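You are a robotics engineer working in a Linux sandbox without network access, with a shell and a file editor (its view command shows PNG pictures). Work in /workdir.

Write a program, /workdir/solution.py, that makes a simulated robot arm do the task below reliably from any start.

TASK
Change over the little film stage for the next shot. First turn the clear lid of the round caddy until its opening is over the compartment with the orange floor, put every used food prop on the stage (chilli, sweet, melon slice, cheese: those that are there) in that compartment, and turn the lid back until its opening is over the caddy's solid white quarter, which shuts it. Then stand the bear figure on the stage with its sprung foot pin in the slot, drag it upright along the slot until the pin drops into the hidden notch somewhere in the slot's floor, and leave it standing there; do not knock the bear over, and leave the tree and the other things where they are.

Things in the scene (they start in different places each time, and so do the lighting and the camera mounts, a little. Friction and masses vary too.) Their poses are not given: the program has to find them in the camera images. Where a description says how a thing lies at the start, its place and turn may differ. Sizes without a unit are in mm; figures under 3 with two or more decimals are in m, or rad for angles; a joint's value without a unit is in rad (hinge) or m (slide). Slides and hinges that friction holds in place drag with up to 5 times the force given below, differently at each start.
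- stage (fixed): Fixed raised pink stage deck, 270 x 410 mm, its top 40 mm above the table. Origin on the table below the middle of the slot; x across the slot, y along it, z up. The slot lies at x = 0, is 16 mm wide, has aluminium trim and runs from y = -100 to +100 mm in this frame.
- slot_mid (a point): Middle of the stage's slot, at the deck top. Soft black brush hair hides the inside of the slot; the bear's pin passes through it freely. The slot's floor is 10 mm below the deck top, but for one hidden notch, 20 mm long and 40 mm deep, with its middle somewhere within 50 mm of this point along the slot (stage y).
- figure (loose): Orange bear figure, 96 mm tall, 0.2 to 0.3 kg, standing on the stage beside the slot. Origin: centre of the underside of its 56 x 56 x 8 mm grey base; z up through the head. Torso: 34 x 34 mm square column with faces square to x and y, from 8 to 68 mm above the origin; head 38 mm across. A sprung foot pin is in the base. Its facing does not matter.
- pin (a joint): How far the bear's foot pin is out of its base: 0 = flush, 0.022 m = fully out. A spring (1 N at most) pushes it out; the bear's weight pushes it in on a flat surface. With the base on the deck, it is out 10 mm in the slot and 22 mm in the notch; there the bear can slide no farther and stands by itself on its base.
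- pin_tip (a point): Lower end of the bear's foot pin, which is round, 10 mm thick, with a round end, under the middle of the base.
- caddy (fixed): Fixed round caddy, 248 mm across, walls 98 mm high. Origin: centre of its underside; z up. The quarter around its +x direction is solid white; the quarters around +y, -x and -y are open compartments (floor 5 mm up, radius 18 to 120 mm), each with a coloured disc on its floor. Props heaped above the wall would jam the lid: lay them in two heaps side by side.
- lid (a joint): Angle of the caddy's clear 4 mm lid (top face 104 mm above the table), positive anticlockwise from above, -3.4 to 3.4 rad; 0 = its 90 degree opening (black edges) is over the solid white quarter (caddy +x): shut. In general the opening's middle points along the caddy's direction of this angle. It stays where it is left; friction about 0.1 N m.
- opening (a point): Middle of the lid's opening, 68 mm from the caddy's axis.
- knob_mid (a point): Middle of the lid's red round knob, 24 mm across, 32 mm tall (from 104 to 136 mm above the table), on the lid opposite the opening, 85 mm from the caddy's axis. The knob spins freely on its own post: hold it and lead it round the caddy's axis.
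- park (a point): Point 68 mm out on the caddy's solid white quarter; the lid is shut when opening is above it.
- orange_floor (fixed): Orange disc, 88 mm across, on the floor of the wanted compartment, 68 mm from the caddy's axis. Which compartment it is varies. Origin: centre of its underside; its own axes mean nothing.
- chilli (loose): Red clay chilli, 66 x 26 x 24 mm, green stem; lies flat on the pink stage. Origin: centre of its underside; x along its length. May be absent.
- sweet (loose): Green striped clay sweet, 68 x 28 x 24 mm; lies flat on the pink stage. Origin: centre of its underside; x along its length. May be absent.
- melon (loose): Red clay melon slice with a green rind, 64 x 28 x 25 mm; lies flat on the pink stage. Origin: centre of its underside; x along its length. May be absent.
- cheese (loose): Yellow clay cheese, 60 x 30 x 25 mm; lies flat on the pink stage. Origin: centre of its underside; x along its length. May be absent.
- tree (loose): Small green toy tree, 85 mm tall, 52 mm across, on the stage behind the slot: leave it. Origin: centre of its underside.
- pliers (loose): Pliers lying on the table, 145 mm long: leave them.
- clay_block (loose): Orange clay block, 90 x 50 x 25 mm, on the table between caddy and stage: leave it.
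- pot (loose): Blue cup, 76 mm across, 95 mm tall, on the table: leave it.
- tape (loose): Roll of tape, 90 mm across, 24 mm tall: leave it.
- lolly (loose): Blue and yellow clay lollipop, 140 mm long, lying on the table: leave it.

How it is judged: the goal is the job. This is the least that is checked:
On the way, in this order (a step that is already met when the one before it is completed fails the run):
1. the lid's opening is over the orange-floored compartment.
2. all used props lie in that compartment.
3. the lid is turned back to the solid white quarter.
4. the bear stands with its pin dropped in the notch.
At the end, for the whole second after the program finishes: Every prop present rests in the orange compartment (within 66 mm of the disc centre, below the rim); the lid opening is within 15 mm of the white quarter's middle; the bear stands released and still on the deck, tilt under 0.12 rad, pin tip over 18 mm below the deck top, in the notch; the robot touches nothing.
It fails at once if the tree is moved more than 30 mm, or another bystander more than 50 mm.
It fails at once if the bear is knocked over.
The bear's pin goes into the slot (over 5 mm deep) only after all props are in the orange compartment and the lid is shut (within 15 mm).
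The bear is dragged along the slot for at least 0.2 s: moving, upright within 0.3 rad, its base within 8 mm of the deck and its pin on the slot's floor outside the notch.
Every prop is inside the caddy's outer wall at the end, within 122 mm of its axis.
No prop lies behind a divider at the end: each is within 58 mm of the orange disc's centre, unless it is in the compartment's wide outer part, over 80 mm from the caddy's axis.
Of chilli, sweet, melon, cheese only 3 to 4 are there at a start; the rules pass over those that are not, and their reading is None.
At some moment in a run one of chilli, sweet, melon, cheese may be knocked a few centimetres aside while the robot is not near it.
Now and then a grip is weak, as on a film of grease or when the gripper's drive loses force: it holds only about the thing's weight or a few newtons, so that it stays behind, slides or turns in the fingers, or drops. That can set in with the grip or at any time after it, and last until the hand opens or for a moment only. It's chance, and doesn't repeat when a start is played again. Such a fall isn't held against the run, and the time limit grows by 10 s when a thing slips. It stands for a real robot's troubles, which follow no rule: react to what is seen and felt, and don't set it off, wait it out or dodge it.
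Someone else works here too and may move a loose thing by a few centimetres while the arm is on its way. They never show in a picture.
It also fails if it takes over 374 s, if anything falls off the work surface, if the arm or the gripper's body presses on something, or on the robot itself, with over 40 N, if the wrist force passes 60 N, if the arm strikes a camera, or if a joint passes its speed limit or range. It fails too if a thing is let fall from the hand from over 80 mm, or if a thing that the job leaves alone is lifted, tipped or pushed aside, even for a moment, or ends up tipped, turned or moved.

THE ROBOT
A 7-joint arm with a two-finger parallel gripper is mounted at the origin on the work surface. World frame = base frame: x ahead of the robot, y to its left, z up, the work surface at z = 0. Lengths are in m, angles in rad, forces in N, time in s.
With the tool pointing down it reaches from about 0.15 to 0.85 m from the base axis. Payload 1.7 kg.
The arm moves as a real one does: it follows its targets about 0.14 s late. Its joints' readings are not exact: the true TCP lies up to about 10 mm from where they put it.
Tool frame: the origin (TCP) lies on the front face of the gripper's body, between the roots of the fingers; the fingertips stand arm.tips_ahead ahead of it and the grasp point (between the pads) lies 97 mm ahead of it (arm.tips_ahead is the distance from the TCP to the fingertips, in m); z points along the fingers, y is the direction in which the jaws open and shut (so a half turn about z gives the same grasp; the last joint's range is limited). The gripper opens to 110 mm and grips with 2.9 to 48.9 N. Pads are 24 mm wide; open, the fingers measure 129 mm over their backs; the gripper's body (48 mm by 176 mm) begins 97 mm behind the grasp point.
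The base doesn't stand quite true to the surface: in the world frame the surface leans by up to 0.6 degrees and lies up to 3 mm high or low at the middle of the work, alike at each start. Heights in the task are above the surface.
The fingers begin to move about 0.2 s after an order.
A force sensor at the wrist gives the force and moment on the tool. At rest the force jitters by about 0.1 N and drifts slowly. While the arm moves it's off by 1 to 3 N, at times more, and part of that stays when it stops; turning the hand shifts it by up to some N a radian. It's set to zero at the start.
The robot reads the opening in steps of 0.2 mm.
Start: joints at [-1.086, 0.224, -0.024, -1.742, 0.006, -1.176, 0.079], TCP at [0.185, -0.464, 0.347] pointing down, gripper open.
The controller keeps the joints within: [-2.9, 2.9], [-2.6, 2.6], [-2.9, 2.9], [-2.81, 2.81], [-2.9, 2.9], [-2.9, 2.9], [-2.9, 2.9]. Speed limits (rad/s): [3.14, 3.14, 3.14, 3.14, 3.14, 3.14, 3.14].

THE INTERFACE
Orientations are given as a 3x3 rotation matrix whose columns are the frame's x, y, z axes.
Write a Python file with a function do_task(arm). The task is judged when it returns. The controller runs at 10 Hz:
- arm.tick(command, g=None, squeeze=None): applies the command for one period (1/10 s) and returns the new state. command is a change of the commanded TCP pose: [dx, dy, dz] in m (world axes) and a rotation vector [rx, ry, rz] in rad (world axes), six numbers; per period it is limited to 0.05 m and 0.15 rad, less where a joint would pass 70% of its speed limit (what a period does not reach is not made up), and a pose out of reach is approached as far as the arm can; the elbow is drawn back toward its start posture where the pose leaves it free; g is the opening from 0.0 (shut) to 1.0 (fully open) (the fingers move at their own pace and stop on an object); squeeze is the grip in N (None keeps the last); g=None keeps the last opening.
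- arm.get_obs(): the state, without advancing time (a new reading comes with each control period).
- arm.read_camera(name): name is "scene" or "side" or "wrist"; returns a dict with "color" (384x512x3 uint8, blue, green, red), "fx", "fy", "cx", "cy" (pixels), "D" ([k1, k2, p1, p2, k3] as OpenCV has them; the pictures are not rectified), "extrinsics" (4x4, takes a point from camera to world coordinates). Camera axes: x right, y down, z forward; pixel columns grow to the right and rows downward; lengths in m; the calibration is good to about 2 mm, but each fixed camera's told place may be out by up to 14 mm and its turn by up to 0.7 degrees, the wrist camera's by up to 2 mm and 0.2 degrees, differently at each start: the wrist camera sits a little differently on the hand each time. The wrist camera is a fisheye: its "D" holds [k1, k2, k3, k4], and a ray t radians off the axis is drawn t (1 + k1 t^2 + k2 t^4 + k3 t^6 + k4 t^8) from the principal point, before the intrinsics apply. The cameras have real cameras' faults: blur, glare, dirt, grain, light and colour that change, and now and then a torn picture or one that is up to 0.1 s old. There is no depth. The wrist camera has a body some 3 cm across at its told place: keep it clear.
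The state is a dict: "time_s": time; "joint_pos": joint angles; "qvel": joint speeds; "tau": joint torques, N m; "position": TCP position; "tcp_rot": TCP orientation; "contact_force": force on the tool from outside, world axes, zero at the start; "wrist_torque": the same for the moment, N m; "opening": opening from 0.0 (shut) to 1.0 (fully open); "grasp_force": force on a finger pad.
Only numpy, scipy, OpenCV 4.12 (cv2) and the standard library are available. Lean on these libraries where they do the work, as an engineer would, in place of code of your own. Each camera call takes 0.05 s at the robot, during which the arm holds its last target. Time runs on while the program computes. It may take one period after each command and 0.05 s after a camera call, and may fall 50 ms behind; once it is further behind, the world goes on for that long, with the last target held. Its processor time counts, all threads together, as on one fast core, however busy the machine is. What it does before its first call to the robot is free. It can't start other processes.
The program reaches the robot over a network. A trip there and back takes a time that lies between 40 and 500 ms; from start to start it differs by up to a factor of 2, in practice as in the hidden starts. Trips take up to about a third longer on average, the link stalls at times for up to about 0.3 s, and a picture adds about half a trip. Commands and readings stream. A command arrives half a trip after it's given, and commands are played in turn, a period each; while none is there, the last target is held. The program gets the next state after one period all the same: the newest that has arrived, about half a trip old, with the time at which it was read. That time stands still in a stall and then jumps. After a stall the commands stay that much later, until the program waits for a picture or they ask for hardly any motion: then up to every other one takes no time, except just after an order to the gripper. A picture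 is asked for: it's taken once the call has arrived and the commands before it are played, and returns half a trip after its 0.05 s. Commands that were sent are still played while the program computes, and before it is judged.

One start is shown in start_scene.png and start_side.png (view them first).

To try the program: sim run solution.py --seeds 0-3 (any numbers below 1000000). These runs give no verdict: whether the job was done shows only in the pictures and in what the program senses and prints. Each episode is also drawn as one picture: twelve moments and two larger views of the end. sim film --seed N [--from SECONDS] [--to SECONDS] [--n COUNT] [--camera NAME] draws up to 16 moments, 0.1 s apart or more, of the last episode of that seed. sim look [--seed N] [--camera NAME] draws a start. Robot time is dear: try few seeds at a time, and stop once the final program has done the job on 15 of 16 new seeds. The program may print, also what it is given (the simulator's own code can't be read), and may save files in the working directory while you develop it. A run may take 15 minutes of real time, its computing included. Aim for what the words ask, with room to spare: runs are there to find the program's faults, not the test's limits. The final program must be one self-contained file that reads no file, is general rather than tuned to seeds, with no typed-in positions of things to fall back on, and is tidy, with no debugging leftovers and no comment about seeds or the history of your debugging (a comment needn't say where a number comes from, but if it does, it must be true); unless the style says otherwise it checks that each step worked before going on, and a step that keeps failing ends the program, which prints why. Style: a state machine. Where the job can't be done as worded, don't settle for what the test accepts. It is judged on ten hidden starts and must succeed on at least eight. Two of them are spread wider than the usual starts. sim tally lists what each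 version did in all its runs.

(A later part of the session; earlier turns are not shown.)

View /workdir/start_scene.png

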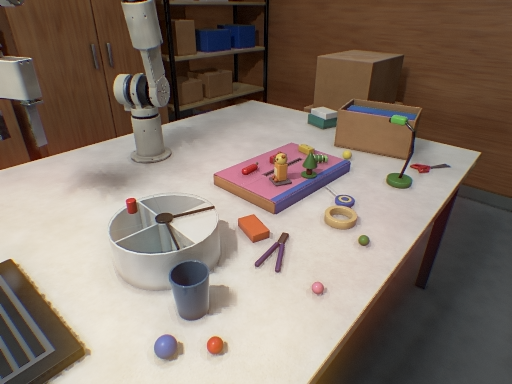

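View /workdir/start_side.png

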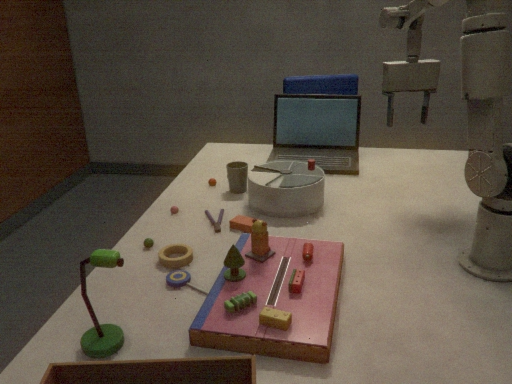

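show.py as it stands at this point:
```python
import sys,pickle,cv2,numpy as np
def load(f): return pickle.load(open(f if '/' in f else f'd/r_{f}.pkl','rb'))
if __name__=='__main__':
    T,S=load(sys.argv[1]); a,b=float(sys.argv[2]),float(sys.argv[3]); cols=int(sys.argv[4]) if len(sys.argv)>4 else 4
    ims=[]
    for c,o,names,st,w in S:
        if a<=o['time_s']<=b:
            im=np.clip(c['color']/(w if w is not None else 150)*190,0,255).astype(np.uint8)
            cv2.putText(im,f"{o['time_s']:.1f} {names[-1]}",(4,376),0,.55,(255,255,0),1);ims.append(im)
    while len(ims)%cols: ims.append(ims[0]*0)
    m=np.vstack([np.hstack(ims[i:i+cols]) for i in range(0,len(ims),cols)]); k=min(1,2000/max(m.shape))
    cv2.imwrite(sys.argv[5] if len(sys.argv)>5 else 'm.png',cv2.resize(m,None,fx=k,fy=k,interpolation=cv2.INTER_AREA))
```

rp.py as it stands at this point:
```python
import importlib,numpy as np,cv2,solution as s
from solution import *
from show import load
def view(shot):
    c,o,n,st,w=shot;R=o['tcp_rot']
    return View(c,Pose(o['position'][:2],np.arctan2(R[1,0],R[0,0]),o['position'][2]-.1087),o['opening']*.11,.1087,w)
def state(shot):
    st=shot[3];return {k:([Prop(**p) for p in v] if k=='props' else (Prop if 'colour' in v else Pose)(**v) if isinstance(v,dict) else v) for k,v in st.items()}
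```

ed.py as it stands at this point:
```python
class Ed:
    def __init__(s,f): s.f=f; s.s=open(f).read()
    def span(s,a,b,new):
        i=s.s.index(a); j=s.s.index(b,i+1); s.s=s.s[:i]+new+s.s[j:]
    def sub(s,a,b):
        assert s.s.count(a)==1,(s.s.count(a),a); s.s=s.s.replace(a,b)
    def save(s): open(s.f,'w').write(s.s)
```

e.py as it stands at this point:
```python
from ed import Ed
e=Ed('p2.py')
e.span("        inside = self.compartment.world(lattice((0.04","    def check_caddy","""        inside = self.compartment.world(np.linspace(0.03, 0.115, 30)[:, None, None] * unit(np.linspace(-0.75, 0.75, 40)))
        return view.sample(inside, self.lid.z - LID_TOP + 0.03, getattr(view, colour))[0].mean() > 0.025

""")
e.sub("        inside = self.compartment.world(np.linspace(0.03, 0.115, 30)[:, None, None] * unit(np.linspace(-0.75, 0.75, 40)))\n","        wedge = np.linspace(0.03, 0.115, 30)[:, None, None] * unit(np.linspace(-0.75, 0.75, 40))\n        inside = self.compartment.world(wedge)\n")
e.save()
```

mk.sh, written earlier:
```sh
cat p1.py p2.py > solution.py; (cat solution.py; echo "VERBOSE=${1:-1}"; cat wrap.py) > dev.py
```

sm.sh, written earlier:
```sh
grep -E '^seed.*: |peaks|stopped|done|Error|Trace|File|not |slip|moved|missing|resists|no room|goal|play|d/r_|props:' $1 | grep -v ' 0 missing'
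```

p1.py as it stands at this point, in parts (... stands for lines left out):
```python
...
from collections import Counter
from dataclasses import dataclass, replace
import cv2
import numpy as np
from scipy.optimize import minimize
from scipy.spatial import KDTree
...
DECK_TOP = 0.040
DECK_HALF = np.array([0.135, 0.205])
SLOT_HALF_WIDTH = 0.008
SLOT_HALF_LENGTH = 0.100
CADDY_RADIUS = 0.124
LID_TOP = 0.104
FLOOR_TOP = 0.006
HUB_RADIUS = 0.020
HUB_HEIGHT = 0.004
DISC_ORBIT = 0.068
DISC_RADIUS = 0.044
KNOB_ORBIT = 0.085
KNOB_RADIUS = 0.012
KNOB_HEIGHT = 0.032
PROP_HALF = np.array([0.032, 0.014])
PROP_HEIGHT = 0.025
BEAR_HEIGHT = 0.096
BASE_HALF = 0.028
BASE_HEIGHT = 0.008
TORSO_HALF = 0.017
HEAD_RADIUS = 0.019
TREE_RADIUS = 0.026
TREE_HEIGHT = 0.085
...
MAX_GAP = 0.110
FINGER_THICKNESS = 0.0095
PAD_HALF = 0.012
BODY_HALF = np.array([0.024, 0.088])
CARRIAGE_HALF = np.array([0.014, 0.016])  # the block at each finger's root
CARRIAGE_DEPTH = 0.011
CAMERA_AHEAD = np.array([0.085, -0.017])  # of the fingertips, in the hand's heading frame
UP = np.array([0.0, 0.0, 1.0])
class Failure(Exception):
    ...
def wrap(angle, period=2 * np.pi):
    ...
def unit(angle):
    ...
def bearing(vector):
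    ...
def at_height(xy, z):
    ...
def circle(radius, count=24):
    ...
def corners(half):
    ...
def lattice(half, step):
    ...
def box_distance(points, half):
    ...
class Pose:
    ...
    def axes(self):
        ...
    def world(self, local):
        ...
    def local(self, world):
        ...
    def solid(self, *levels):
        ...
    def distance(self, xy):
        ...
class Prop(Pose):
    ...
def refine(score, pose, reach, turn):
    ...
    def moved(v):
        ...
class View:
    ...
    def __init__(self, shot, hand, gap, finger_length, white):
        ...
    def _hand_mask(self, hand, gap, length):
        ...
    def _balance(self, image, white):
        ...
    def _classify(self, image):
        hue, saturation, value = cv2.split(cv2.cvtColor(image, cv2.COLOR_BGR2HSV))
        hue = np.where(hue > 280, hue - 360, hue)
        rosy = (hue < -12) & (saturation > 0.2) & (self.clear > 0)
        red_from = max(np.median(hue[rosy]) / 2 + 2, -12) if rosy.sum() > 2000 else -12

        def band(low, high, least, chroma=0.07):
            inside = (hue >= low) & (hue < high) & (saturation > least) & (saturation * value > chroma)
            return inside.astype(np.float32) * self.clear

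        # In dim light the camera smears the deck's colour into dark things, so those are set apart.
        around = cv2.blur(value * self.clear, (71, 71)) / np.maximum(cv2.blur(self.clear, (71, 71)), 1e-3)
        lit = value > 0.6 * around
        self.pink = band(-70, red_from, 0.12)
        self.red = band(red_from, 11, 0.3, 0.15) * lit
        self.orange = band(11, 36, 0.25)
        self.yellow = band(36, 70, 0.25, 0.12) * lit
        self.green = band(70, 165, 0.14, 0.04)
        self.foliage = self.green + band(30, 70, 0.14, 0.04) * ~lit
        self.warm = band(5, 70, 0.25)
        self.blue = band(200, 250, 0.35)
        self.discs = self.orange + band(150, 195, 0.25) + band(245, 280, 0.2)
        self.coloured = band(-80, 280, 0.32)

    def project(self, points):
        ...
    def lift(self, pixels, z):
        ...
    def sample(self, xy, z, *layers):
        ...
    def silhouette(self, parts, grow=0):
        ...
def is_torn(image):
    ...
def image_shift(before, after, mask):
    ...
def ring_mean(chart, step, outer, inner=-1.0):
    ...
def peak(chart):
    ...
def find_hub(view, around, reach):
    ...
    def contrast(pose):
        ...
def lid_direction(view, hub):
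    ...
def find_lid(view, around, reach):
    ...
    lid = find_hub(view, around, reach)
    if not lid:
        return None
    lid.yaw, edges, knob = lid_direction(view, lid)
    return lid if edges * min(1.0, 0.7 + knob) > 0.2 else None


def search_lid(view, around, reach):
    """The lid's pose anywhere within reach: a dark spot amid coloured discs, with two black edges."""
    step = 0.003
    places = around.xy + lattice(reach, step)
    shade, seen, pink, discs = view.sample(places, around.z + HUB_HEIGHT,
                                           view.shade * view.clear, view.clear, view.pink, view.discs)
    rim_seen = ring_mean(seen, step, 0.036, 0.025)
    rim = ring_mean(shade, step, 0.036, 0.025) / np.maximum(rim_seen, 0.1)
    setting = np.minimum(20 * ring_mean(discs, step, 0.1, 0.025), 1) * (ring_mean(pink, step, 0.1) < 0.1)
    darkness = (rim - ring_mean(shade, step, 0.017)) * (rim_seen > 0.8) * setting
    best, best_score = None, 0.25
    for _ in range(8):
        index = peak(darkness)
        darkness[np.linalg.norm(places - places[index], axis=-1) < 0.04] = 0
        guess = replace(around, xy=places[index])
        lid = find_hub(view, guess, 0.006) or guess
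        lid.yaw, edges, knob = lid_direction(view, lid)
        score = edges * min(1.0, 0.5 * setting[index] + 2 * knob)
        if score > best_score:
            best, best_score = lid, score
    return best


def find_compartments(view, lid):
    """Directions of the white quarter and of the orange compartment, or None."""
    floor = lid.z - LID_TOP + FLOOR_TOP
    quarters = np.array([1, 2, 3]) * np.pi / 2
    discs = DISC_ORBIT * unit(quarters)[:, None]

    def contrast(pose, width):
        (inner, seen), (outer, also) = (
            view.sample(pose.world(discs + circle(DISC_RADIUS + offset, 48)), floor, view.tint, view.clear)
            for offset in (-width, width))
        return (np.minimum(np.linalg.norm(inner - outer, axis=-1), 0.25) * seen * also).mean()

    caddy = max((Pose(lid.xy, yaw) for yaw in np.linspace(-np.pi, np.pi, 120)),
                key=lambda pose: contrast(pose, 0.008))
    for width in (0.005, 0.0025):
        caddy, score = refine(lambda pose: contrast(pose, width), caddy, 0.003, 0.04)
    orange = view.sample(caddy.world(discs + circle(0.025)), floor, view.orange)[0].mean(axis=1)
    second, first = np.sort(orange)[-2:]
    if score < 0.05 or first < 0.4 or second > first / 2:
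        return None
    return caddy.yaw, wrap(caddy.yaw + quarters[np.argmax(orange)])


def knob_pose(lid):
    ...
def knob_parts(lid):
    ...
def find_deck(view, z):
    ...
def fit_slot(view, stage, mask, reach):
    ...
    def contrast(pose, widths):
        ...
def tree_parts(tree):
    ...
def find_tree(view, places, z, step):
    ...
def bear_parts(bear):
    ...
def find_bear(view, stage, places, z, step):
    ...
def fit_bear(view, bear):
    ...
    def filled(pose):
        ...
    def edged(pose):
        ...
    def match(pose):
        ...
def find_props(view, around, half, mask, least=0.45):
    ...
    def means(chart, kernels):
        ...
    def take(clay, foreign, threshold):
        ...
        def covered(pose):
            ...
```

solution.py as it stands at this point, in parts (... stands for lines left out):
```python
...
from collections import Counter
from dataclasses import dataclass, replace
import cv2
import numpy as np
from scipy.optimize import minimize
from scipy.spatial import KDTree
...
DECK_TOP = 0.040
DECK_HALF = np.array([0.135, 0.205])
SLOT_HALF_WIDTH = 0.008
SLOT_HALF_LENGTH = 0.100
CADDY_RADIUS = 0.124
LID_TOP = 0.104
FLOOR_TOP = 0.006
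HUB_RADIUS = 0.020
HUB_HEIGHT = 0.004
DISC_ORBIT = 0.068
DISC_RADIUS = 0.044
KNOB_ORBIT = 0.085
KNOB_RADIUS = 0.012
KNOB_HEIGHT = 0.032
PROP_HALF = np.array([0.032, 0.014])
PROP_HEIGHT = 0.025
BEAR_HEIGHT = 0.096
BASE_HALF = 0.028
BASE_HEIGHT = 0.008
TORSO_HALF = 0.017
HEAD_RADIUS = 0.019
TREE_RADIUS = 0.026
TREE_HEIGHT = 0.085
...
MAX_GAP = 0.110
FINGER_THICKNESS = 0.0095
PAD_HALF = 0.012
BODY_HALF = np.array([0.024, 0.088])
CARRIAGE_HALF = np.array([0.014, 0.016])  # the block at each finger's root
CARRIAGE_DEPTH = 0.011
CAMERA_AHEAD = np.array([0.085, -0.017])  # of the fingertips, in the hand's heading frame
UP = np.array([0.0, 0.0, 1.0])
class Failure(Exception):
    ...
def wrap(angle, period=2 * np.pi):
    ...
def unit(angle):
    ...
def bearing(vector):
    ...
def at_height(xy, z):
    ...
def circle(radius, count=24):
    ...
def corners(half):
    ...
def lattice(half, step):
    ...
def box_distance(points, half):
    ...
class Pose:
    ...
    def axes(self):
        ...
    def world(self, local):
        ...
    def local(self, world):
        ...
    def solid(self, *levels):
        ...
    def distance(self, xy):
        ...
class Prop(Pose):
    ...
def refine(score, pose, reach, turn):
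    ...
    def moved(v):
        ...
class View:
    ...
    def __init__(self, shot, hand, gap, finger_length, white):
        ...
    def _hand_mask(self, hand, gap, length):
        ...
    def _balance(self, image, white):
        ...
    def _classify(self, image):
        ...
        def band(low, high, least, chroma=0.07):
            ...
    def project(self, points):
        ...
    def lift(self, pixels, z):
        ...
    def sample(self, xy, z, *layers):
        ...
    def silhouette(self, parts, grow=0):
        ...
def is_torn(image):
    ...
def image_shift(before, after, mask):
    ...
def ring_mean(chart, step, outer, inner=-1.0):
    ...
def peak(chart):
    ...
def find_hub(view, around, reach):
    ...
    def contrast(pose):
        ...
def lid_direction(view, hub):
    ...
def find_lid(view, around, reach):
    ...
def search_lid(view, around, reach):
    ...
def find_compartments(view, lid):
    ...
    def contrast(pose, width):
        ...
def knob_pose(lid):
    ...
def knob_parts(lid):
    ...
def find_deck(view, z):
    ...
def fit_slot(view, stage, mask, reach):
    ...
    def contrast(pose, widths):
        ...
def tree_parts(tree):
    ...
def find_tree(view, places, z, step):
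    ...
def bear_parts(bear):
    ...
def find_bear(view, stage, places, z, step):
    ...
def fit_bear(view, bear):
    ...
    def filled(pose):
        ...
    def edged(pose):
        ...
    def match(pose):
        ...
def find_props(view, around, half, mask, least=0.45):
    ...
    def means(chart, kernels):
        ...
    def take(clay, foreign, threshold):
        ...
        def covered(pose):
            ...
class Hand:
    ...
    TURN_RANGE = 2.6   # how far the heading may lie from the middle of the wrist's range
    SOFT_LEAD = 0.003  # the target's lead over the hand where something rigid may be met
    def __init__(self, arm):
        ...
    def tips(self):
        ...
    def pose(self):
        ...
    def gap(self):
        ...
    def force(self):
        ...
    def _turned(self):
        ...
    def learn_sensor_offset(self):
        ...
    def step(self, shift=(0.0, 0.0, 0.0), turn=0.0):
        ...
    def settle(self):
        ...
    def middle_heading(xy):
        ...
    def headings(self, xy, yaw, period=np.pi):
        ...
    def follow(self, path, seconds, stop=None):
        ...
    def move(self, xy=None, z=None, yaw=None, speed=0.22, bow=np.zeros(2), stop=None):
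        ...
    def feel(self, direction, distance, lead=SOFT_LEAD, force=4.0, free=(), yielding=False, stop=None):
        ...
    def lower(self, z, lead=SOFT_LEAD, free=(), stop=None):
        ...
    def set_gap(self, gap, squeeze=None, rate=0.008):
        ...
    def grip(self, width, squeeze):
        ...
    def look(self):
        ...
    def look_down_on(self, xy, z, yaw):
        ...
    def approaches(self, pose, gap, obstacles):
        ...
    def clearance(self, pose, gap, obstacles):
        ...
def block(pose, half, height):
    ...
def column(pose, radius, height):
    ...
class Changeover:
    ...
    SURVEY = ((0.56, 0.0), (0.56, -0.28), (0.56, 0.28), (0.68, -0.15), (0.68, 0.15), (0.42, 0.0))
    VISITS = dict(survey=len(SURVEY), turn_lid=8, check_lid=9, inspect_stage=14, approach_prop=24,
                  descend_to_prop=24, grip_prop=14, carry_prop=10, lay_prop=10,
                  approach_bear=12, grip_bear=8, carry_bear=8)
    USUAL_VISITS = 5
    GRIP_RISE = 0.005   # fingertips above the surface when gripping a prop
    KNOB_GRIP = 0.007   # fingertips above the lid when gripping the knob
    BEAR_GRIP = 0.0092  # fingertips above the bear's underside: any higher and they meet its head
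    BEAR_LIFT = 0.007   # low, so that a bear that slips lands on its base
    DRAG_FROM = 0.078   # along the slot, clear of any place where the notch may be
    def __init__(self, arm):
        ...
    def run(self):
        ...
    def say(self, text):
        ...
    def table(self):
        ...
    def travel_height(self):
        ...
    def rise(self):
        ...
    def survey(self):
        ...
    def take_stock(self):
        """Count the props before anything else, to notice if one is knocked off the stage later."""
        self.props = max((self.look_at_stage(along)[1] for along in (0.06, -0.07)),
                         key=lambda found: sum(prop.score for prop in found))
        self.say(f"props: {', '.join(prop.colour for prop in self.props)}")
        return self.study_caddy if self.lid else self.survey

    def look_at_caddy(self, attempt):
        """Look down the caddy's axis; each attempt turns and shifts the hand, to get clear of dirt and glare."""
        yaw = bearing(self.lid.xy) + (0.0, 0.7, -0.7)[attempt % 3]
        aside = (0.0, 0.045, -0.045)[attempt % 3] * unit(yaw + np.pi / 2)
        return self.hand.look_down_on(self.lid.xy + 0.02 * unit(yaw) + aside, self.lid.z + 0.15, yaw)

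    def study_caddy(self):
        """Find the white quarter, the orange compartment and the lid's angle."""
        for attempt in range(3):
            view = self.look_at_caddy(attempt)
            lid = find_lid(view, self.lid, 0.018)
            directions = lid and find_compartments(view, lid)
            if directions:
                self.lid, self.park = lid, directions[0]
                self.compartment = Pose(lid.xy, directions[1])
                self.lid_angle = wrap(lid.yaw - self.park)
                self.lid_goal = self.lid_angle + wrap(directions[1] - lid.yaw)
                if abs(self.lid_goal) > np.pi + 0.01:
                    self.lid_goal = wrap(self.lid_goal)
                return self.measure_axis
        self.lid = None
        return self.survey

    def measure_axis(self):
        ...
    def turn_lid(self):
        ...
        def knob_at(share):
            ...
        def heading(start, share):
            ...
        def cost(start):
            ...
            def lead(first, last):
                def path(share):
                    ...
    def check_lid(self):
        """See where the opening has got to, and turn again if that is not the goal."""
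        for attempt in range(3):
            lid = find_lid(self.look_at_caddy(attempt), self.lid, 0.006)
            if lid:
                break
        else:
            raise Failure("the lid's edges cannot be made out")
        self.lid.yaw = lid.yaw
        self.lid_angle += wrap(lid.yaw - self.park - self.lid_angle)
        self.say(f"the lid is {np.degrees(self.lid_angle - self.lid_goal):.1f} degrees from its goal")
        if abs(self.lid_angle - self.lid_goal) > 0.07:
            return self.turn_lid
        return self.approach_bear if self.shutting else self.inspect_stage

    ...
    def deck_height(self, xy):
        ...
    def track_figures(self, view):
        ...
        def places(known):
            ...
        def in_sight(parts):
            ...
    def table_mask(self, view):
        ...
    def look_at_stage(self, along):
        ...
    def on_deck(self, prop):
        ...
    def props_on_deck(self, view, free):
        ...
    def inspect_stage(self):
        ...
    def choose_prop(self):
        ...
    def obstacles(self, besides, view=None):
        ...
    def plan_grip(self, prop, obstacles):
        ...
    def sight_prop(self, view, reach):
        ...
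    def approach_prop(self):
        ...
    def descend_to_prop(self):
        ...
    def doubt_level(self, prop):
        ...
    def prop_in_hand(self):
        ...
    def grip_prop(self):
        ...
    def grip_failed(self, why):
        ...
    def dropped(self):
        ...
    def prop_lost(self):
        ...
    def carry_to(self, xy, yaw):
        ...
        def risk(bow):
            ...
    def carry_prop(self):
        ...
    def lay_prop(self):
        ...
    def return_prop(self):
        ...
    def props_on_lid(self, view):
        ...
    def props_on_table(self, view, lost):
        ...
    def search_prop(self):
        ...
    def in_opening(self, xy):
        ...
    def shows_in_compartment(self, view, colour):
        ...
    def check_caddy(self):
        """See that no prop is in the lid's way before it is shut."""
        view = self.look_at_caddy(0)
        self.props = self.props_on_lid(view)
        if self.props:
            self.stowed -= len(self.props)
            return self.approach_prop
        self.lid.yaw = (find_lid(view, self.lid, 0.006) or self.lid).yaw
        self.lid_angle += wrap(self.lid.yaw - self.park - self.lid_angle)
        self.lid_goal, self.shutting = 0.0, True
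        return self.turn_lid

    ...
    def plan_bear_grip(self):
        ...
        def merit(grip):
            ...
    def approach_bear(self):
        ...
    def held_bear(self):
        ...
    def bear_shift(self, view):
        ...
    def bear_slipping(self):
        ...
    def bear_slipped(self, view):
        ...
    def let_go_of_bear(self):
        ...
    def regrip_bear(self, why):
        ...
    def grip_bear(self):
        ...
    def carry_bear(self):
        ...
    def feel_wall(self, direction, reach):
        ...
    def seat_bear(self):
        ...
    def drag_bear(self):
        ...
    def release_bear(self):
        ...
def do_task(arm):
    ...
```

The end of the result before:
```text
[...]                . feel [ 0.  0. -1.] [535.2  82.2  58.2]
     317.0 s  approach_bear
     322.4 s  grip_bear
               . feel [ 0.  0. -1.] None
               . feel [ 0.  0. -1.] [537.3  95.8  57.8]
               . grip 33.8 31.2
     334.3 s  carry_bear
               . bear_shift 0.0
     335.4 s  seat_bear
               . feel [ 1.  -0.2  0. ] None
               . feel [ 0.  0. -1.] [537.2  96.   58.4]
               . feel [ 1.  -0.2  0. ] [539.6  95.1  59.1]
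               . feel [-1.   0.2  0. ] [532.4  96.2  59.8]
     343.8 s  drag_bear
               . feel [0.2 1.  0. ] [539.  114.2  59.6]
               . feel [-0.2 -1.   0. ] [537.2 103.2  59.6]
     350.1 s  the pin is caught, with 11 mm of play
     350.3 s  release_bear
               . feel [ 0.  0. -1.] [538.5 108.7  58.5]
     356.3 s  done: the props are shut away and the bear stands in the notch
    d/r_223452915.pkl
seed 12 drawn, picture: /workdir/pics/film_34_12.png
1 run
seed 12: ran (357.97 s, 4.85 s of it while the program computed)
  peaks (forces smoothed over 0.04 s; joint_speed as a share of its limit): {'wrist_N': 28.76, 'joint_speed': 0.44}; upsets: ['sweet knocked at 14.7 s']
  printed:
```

```bash
cd /workdir && sim run solution.py --seeds 100-103 > f1.txt; sh sm.sh f1.txt; cat ver.py; python3 ver.py f1.txt
```

```text
seed 100: ran (217.19 s, 2.61 s of it while the program computed)
  peaks (forces smoothed over 0.04 s; joint_speed as a share of its limit): {'wrist_N': 22.3, 'joint_speed': 0.48}; upsets: ['cheese knocked at 7.6 s']
       7.0 s  props: yellow, green, red, red
      32.9 s  the lid is -0.9 degrees from its goal
     165.4 s  the lid is -0.4 degrees from its goal
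     210.5 s  the pin is caught, with 11 mm of play
     215.7 s  done: the props are shut away and the bear stands in the notch
seed 101: ran (247.03 s, 3.33 s of it while the program computed)
  peaks (forces smoothed over 0.04 s; joint_speed as a share of its limit): {'wrist_N': 23.72, 'joint_speed': 0.47}; upsets: ['chilli knocked at 28.5 s']
       7.8 s  props: yellow, red, green, red
      39.3 s  the lid is 1.4 degrees from its goal
     184.8 s  the lid is -0.6 degrees from its goal
     239.4 s  the pin is caught, with 11 mm of play
     245.4 s  done: the props are shut away and the bear stands in the notch
seed 102: ran (21.82 s, 1.13 s of it while the program computed)
  peaks (forces smoothed over 0.04 s; joint_speed as a share of its limit): {'wrist_N': 1.67, 'joint_speed': 0.22}; upsets: ['melon knocked at 10.1 s']
       7.3 s  props: yellow, red, green, red
      20.3 s  stopped: the step 'survey' keeps failing
seed 103: ran (181.12 s, 1.92 s of it while the program computed)
  peaks (forces smoothed over 0.04 s; joint_speed as a share of its limit): {'wrist_N': 18.49, 'joint_speed': 0.45}; upsets: ['melon knocked at 21.9 s']
       7.2 s  props: yellow, red, red
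      33.2 s  the lid is -0.3 degrees from its goal
     139.7 s  the lid is 0.2 degrees from its goal
     174.1 s  the pin is caught, with 11 mm of play
     179.6 s  done: the props are shut away and the bear stands in the notch
seed 100 drawn, picture: /workdir/pics/film_38_100.png
seed 101 drawn, picture: /workdir/pics/film_38_101.png
seed 102 drawn, picture: /workdir/pics/film_38_102.png
seed 103 drawn, picture: /workdir/pics/film_38_103.png
import sys,re,cv2,numpy as np
from show import load
t=open(sys.argv[1]).read()
recs=re.findall(r'd/r_\d+.pkl',t);films=re.findall(r'seed (\d+) drawn, picture: (\S+)',t);rows=[]
for i,(s,f) in enumerate(films):
    im=cv2.imread(f);parts=[cv2.resize(im[675:],(800,300),interpolation=cv2.INTER_AREA)]
    if recs:
        S=load(recs[i])[1];sh=[x for x in S if x[2][-1]=='check_lid']
        c=sh[-1] if sh else S[-1];parts.append(cv2.resize(np.clip(c[0]['color']/c[4]*200,0,255).astype(np.uint8)[0:250,130:380],(300,300)))
    r=np.hstack(parts);cv2.putText(r,s,(5,290),0,1,(255,255,0),2);rows.append(r)
if len(rows)%2: rows.append(rows[0]*0)
for k in range(0,len(rows),8):
    rr=rows[k:k+8];m=np.vstack([np.hstack(rr[i:i+2]) for i in range(0,len(rr),2)]);cv2.imwrite(f'v{k//8}.png',m)
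```

View /workdir/v0.png

```bash
cd /workdir && sim run dev.py --seeds 102 > d102.txt; head -30 d102.txt; r=$(grep -o 'r_[0-9]*' d102.txt | cut -c3-); python3 show.py $r 0 30 3
```

View /workdir/m.png

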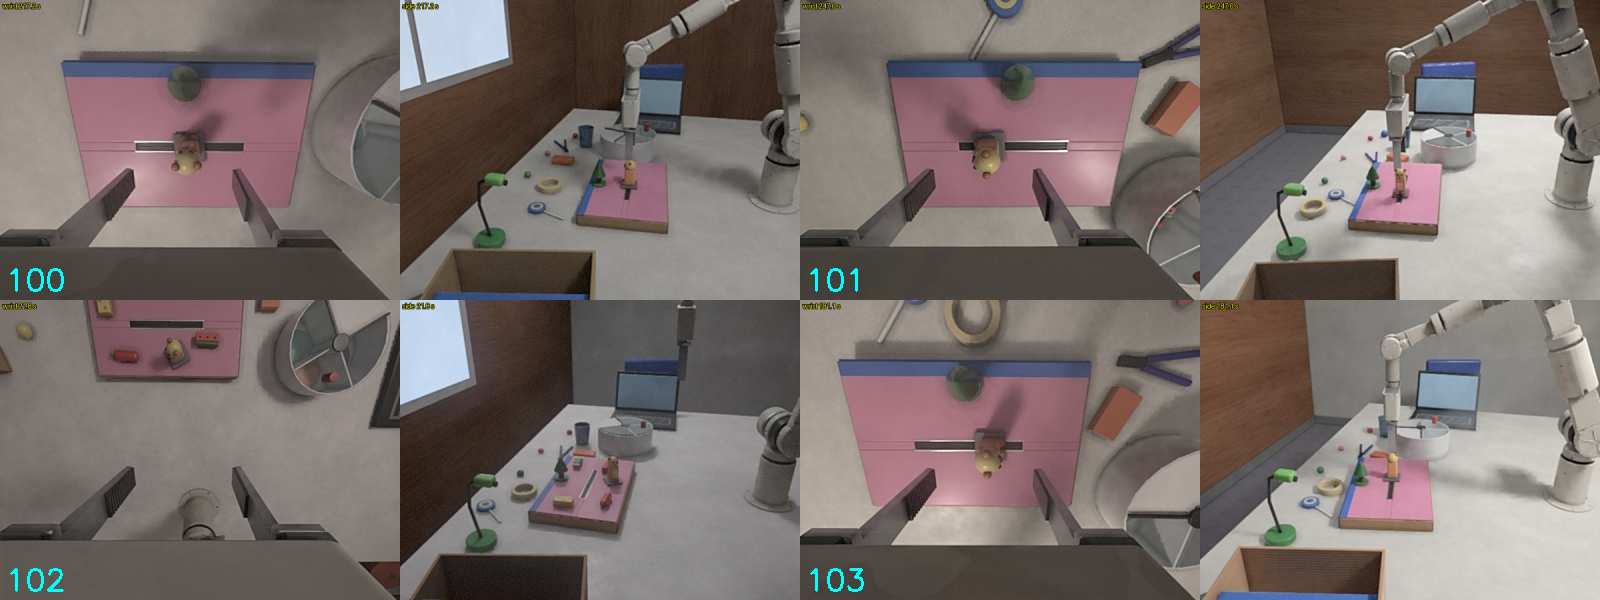

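```text
seed 102: ran (22.15 s, 1.18 s of it while the program computed)
  peaks (forces smoothed over 0.04 s; joint_speed as a share of its limit): {'wrist_N': 1.87, 'joint_speed': 0.23}; upsets: ['melon knocked at 10.1 s']
  printed:
       0.0 s  survey
       3.2 s  take_stock
       7.3 s  props: yellow, red, green, red
       7.3 s  survey
       9.8 s  survey
      13.4 s  survey
      16.2 s  survey
      18.4 s  survey
      20.6 s  stopped: the step 'survey' keeps failing
    d/r_223965827.pkl
seed 102 drawn, picture: /workdir/pics/film_39_102.png
1 run
```

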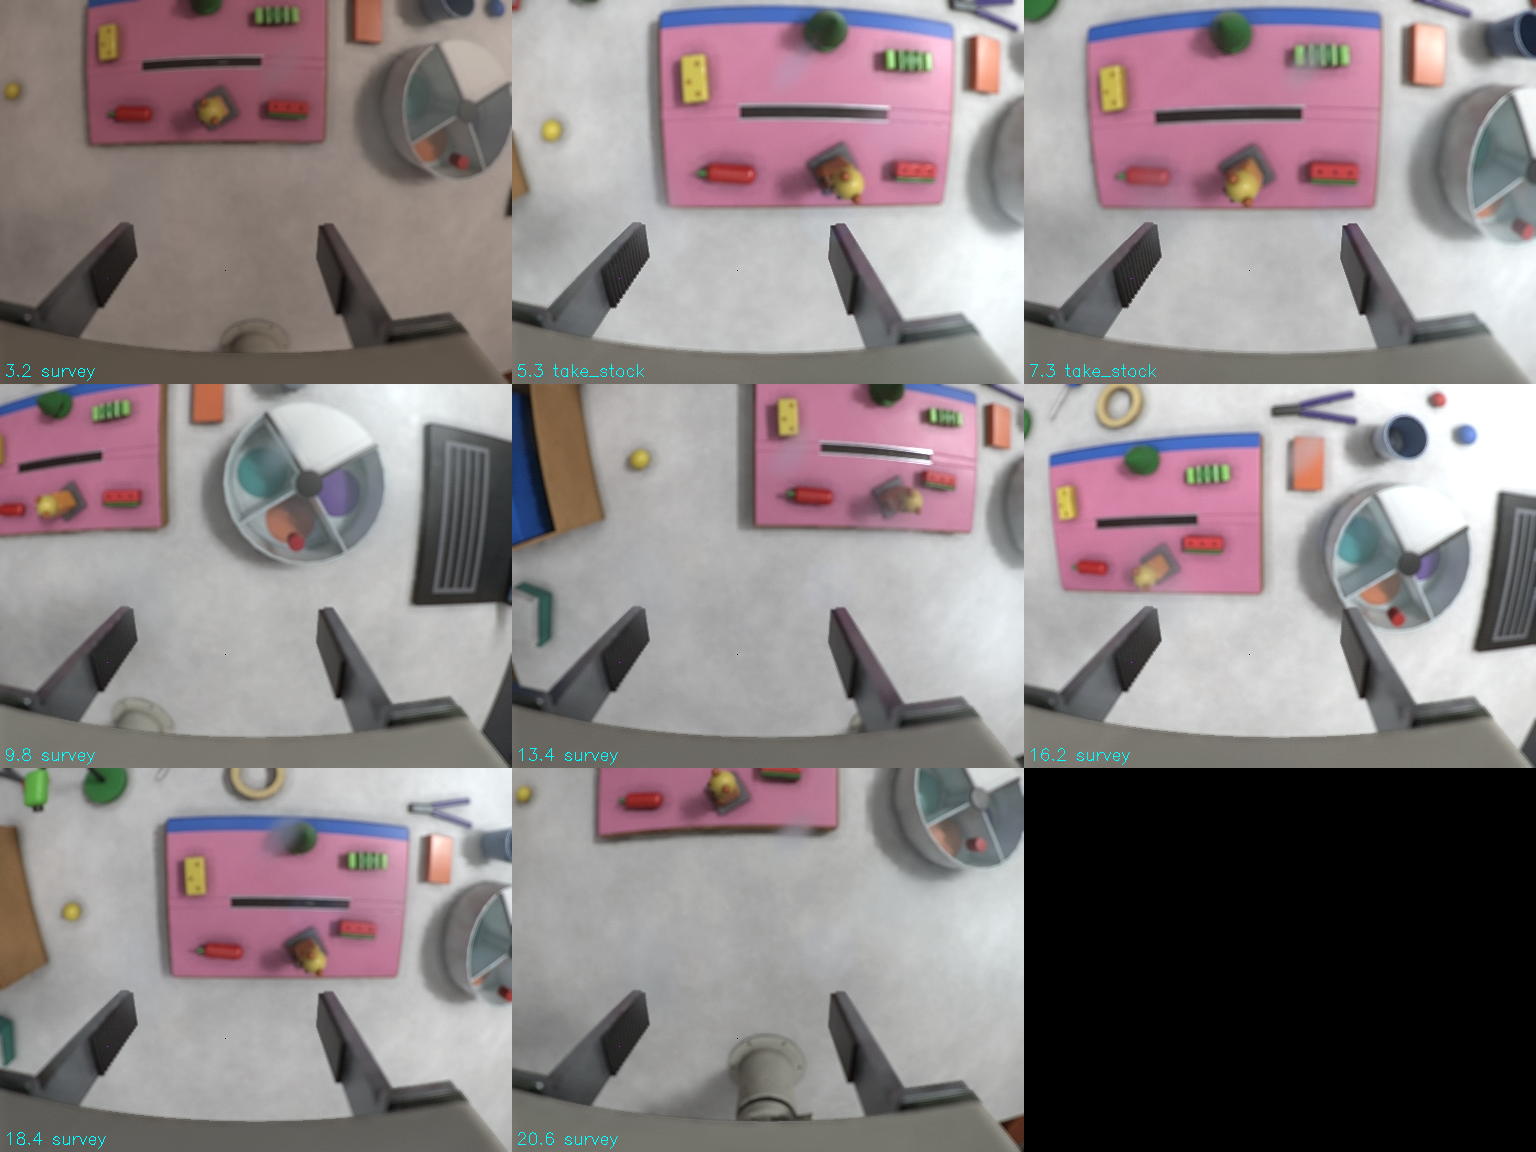

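```bash
cd /workdir && cat > t12.py <<'E'
from rp import *
import glob
def rimchart(view,around,reach):
    step=.003
    places=around.xy+lattice(reach,step)
    shade,seen,discs=view.sample(places,around.z,view.shade,view.clear,view.discs)
    slope=(cv2.Sobel(shade,-1,1,0)+1j*cv2.Sobel(shade,-1,0,1))*cv2.erode(np.floor(seen),np.ones((3,3)))
    edge=slope**2/(np.abs(slope)**2+.3**2)
    cells=lattice(.132,step);ring=np.abs(np.linalg.norm(cells,axis=-1)-.122)<.004
    k=np.exp(2j*bearing(cells))*ring/ring.sum()
    r=sum(cv2.filter2D(p(edge).astype(np.float32),-1,p(k),borderType=cv2.BORDER_CONSTANT) for p in(np.real,np.imag))
    return places,r,ring_mean(discs,step,.1,.025)
for f in sorted(glob.glob('d/r_*')):
  T,S=load(f);L=[state(sh)['lid'] for sh in S if sh[2][-1]=='check_lid']
  for sh in S:
    if sh[2][-1]=='survey':
        v=view(sh);p,r,d=rimchart(v,Pose(v.origin[:2]-[.05,0],0,.102),.5)
        i=peak(r);r2=r*(np.linalg.norm(p-p[i],axis=-1)>.02)
        print(f,p[i].round(3),L and round(L[0].distance(p[i])*1e3,1),'score %.2f next %.2f discs %.3f'%(r[i],r2.max(),d[i]))
E
python3 t12.py
```

```text
d/r_218283221.pkl [ 0.449 -0.372] 5.3 score 0.61 next 0.31 discs 0.045
d/r_219014897.pkl [ 0.539 -0.174] 6.1 score 0.77 next 0.27 discs 0.216
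d/r_219050897.pkl [ 0.563 -0.294] 4.7 score 0.46 next 0.31 discs 0.131
d/r_219059491.pkl [ 0.413 -0.312] 2.5 score 0.46 next 0.21 discs 0.061
d/r_219157032.pkl [ 0.416 -0.246] 4.6 score 0.47 next 0.24 discs 0.109
d/r_219441422.pkl [ 0.503 -0.252] [] score 0.56 next 0.27 discs 0.092
d/r_219713325.pkl [ 0.521 -0.243] 6.3 score 0.58 next 0.26 discs 0.187
d/r_219726660.pkl [ 0.578 -0.249] 5.4 score 0.69 next 0.26 discs 0.121
d/r_219777253.pkl [ 0.563 -0.294] 4.7 score 0.46 next 0.31 discs 0.131
d/r_220152547.pkl [ 0.503 -0.186] 5.0 score 0.72 next 0.34 discs 0.220
d/r_220158352.pkl [ 0.452 -0.332] 4.7 score 0.77 next 0.31 discs 0.054
d/r_220158352.pkl [ 0.452 -0.33 ] 7.1 score 0.76 next 0.32 discs 0.057
d/r_220167939.pkl [ 0.503 -0.252] 5.8 score 0.56 next 0.27 discs 0.092
d/r_220194008.pkl [ 0.569 -0.258] 3.5 score 0.63 next 0.25 discs 0.089
d/r_220513052.pkl [ 0.533 -0.237] 4.6 score 0.75 next 0.29 discs 0.121
d/r_220533036.pkl [ 0.596 -0.24 ] 5.7 score 0.69 next 0.32 discs 0.155
d/r_220533036.pkl [ 0.596 -0.24 ] 5.5 score 0.61 next 0.36 discs 0.337
d/r_220577648.pkl [ 0.449 -0.366] 7.1 score 0.44 next 0.27 discs 0.048
d/r_220601257.pkl [ 0.461 -0.321] 5.1 score 0.53 next 0.22 discs 0.122
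d/r_221434568.pkl [ 0.533 -0.237] 4.4 score 0.75 next 0.29 discs 0.121
d/r_221648080.pkl [ 0.539 -0.174] 5.9 score 0.77 next 0.27 discs 0.216
d/r_222181003.pkl [ 0.596 -0.24 ] 5.7 score 0.69 next 0.32 discs 0.155
d/r_222181003.pkl [ 0.596 -0.24 ] 5.5 score 0.59 next 0.34 discs 0.341
d/r_222212099.pkl [ 0.533 -0.237] 4.5 score 0.75 next 0.29 discs 0.121
d/r_222828214.pkl [ 0.596 -0.24 ] 5.6 score 0.69 next 0.32 discs 0.155
d/r_222828214.pkl [ 0.596 -0.24 ] 5.3 score 0.62 next 0.36 discs 0.342
d/r_223452915.pkl [ 0.596 -0.24 ] 5.7 score 0.69 next 0.32 discs 0.155
d/r_223452915.pkl [ 0.597 -0.241] 5.6 score 0.62 next 0.37 discs 0.344
d/r_223965827.pkl [ 0.557 -0.351] [] score 0.48 next 0.30 discs 0.016
d/r_223965827.pkl [ 0.557 -0.354] [] score 0.66 next 0.37 discs 0.225
d/r_223965827.pkl [0.596 0.013] [] score 0.26 next 0.25 discs 0.033
d/r_223965827.pkl [ 0.557 -0.353] [] score 0.55 next 0.34 discs 0.141
d/r_223965827.pkl [ 0.557 -0.251] [] score 0.34 next 0.31 discs 0.006
d/r_223965827.pkl [ 0.559 -0.347] [] score 0.39 next 0.29 discs 0.002
```

```bash
cd /workdir && cat > e.py <<'E'
from ed import Ed
e=Ed('p1.py')
e.span("def search_lid(","def find_compartments",'''def find_rim(view, around, reach):
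    """The caddy's rough place anywhere within reach, from the circle of its rim, or None."""
    step = 0.003
    places = around.xy + lattice(reach, step)
    shade, seen = view.sample(places, around.z - 0.002, view.shade, view.clear)
    slope = (cv2.Sobel(shade, -1, 1, 0) + 1j * cv2.Sobel(shade, -1, 0, 1)) * cv2.erode(np.floor(seen), np.ones((3, 3)))
    edges = slope ** 2 / (np.abs(slope) ** 2 + 0.1)  # squared, so that dark on light counts like light on dark
    cells = lattice(0.132, step)
    ring = np.abs(np.linalg.norm(cells, axis=-1) - (CADDY_RADIUS - 0.002)) < 0.004
    radial = np.exp(2j * bearing(cells)) * ring / ring.sum()
    score = sum(cv2.filter2D(part(edges), -1, part(radial), borderType=cv2.BORDER_CONSTANT)
                for part in (np.real, np.imag))
    return replace(around, xy=places[peak(score)]) if score.max() > 0.38 else None


''')
e.sub("        self.discs = self.orange + band(150, 195, 0.25) + band(245, 280, 0.2)\n","")
e.save()
e=Ed('p2.py')
e.sub("search_lid(","find_rim(")
e.save()
E
python3 e.py && sh mk.sh && (cat dev.py; cat <<'E'
def _hook(j):
    h=j.hand
    def study_caddy():
        for a in range(3): j.look_at_caddy(a)
        b=bearing(j.lid.xy)
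        for ang in (0,1.57,3.14,4.71):
            h.look_down_on(j.lid.xy+.09*unit(b+ang),j.lid.z+.15,b)
        h.move(j.lid.xy,j.lid.z+.06)
        for y in (-1.57,-.8,0,.8,1.57):
            h.move(yaw=b+y); h.look()
        return None
    j.study_caddy=study_caddy
E
) > ex5.py; sim run ex5.py --seeds 102 > d102.txt; head -30 d102.txt; r=$(grep -o 'r_[0-9]*' d102.txt | cut -c3-); python3 show.py $r 8 60 4
```

View /workdir/m.png

```text
seed 102: ran (30.51 s, 0.45 s of it while the program computed)
  peaks (forces smoothed over 0.04 s; joint_speed as a share of its limit): {'wrist_N': 1.36, 'joint_speed': 0.41}; upsets: ['melon knocked at 10.1 s']
  printed:
       0.0 s  survey
       3.2 s  take_stock
       7.1 s  props: yellow, red, green, red
       7.1 s  study_caddy
    d/r_224075683.pkl
seed 102 drawn, picture: /workdir/pics/film_40_102.png
1 run
```

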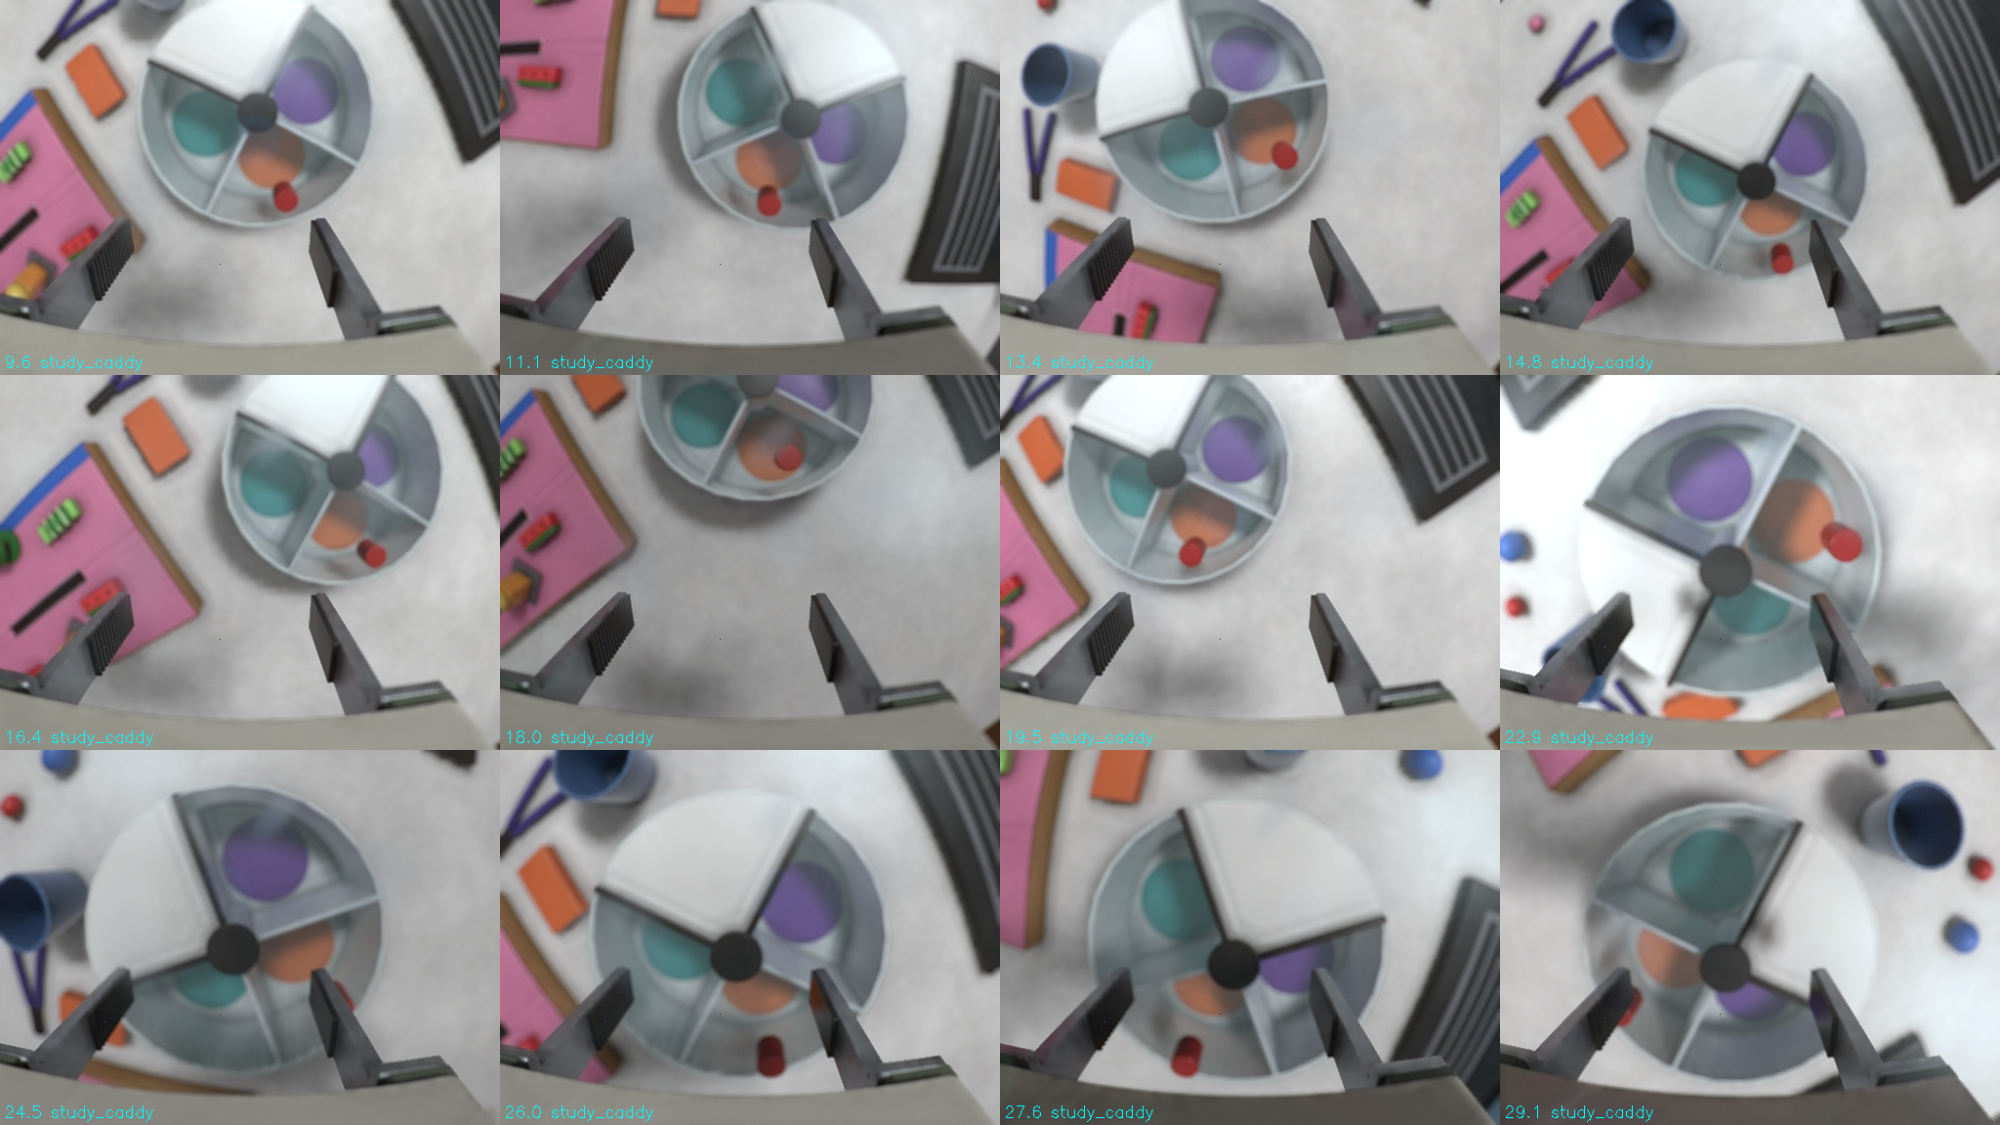

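```bash
cd /workdir && cat > t13.py <<'E'
from rp import *
T,S=load('d/r_224075683.pkl')
for sh in S[3:]:
    v=view(sh);l=state(sh)['lid'];h=find_hub(v,l,.018)
    g=h or l
    print(round(sh[1]['time_s'],1),h and h.xy.round(4),np.round(lid_direction(v,g),2),find_compartments(v,g), (find_rim(v,l,.2) or l).xy.round(3))
E
python3 t13.py
```

```text
9.6 [ 0.5548 -0.3563] [-0.25  0.11  1.  ] (np.float64(-0.23759179341236256), np.float64(2.9040008601774305)) [ 0.558 -0.356]
11.1 [ 0.5539 -0.357 ] [-0.24  0.24  1.  ] (np.float64(-0.2350101015742014), np.float64(2.9065825520155917)) [ 0.555 -0.356]
13.4 [ 0.5566 -0.357 ] [-0.24  0.34  1.  ] (np.float64(-0.24512975884855415), np.float64(2.896462894741239)) [ 0.558 -0.356]
14.8 [ 0.5539 -0.3559] [-0.24  0.52  0.88] (np.float64(-0.23532613890049967), np.float64(2.9062665146892934)) [ 0.555 -0.356]
16.4 [ 0.5552 -0.3566] [-0.25  0.29  0.75] (np.float64(-0.2385281340705947), np.float64(2.903064519519198)) [ 0.558 -0.353]
18.0 None [3.06 0.16 0.  ] (np.float64(-0.2576160178407258), np.float64(2.8839766357490673)) [ 0.555 -0.353]
19.5 [ 0.5557 -0.3558] [-0.24  0.37  1.  ] (np.float64(-0.23982277055546233), np.float64(2.901769883034331)) [ 0.558 -0.356]
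22.9 [ 0.5554 -0.3576] [-0.24  0.56  1.  ] (np.float64(-0.2309803103890625), np.float64(2.9106123432007305)) [ 0.555 -0.359]
24.5 [ 0.555  -0.3565] [-0.24  0.53  0.  ] (np.float64(-0.23336051577071448), np.float64(2.9082321378190787)) [ 0.558 -0.359]
26.0 [ 0.5532 -0.3557] [-0.24  0.59  0.74] (np.float64(-0.24095630870498785), np.float64(2.9006363448848056)) [ 0.555 -0.356]
27.6 [ 0.5518 -0.3562] [-0.24  0.6   0.75] None [ 0.558 -0.35 ]
29.1 [ 0.5508 -0.3573] [-0.25  0.61  0.  ] None [ 0.558 -0.35 ]
```

```bash
cd /workdir && cat > e.py <<'E'
from ed import Ed
e=Ed('p2.py')
e.span("    def look_at_caddy(","    def study_caddy",'''    def caddy_views(self):
        """Views from above the caddy's axis and then from places around it, to get clear of dirt and glare."""
        for turn, beyond in ((0.0, 0.02), (0.0, 0.08), (1.2, 0.08), (-1.2, 0.08)):
            yaw = bearing(self.lid.xy) + turn
            yield self.hand.look_down_on(self.lid.xy + beyond * unit(yaw), self.lid.z + 0.15, yaw)

''')
e.sub("        for attempt in range(3):\n            view = self.look_at_caddy(attempt)\n","        for view in self.caddy_views():\n")
e.sub("        for attempt in range(3):\n            lid = find_lid(self.look_at_caddy(attempt), self.lid, 0.006)\n","        for view in self.caddy_views():\n            lid = find_lid(view, self.lid, 0.006)\n")
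e.sub("view = self.look_at_caddy(0)","view = next(self.caddy_views())")
e.save()
E
python3 e.py && sh mk.sh && awk 'length>120' solution.py; sim run solution.py --seeds 102,104-106 > f2.txt; sh sm.sh f2.txt; python3 ver.py f2.txt
```

View /workdir/v0.png

```text
seed 102: ran (220.5 s, 2.67 s of it while the program computed)
  peaks (forces smoothed over 0.04 s; joint_speed as a share of its limit): {'wrist_N': 17.58, 'joint_speed': 0.51}; upsets: ['melon knocked at 10.1 s']
       7.3 s  props: yellow, red, green, red
      39.6 s  the lid is -0.1 degrees from its goal
     173.7 s  the lid is -0.1 degrees from its goal
     213.7 s  the pin is caught, with 11 mm of play
     219.0 s  done: the props are shut away and the bear stands in the notch
seed 104: ran (239.7 s, 2.85 s of it while the program computed)
  peaks (forces smoothed over 0.04 s; joint_speed as a share of its limit): {'wrist_N': 21.65, 'joint_speed': 0.46}; upsets: ['chilli knocked at 27.2 s']
       7.6 s  props: yellow, red, green, red
      34.7 s  the lid is -0.6 degrees from its goal
     183.4 s  the lid is 0.4 degrees from its goal
     232.2 s  the pin is caught, with 11 mm of play
     238.1 s  done: the props are shut away and the bear stands in the notch
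seed 105: ran (231.28 s, 2.55 s of it while the program computed)
  peaks (forces smoothed over 0.04 s; joint_speed as a share of its limit): {'wrist_N': 30.1, 'joint_speed': 0.44}; upsets: ['melon knocked at 27.3 s']
       7.4 s  props: yellow, green, red
      38.8 s  the lid is -0.3 degrees from its goal
      43.5 s  2 on the stage, 1 missing, 0 put away
     175.4 s  the lid is 1.2 degrees from its goal
     223.8 s  the pin is caught, with 11 mm of play
     229.7 s  done: the props are shut away and the bear stands in the notch
seed 106: ran (232.32 s, 3.73 s of it while the program computed)
  peaks (forces smoothed over 0.04 s; joint_speed as a share of its limit): {'wrist_N': 19.16, 'joint_speed': 0.58}; upsets: ['sweet knocked at 52.6 s']
       7.7 s  props: yellow, green, red, red
      35.2 s  the lid is -0.1 degrees from its goal
      70.6 s  2 on the stage, 1 missing, 1 put away
     182.1 s  the lid is -0.1 degrees from its goal
     225.5 s  the pin is caught, with 11 mm of play
     230.8 s  done: the props are shut away and the bear stands in the notch
seed 102 drawn, picture: /workdir/pics/film_44_102.png
seed 104 drawn, picture: /workdir/pics/film_44_104.png
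seed 105 drawn, picture: /workdir/pics/film_44_105.png
seed 106 drawn, picture: /workdir/pics/film_44_106.png
```

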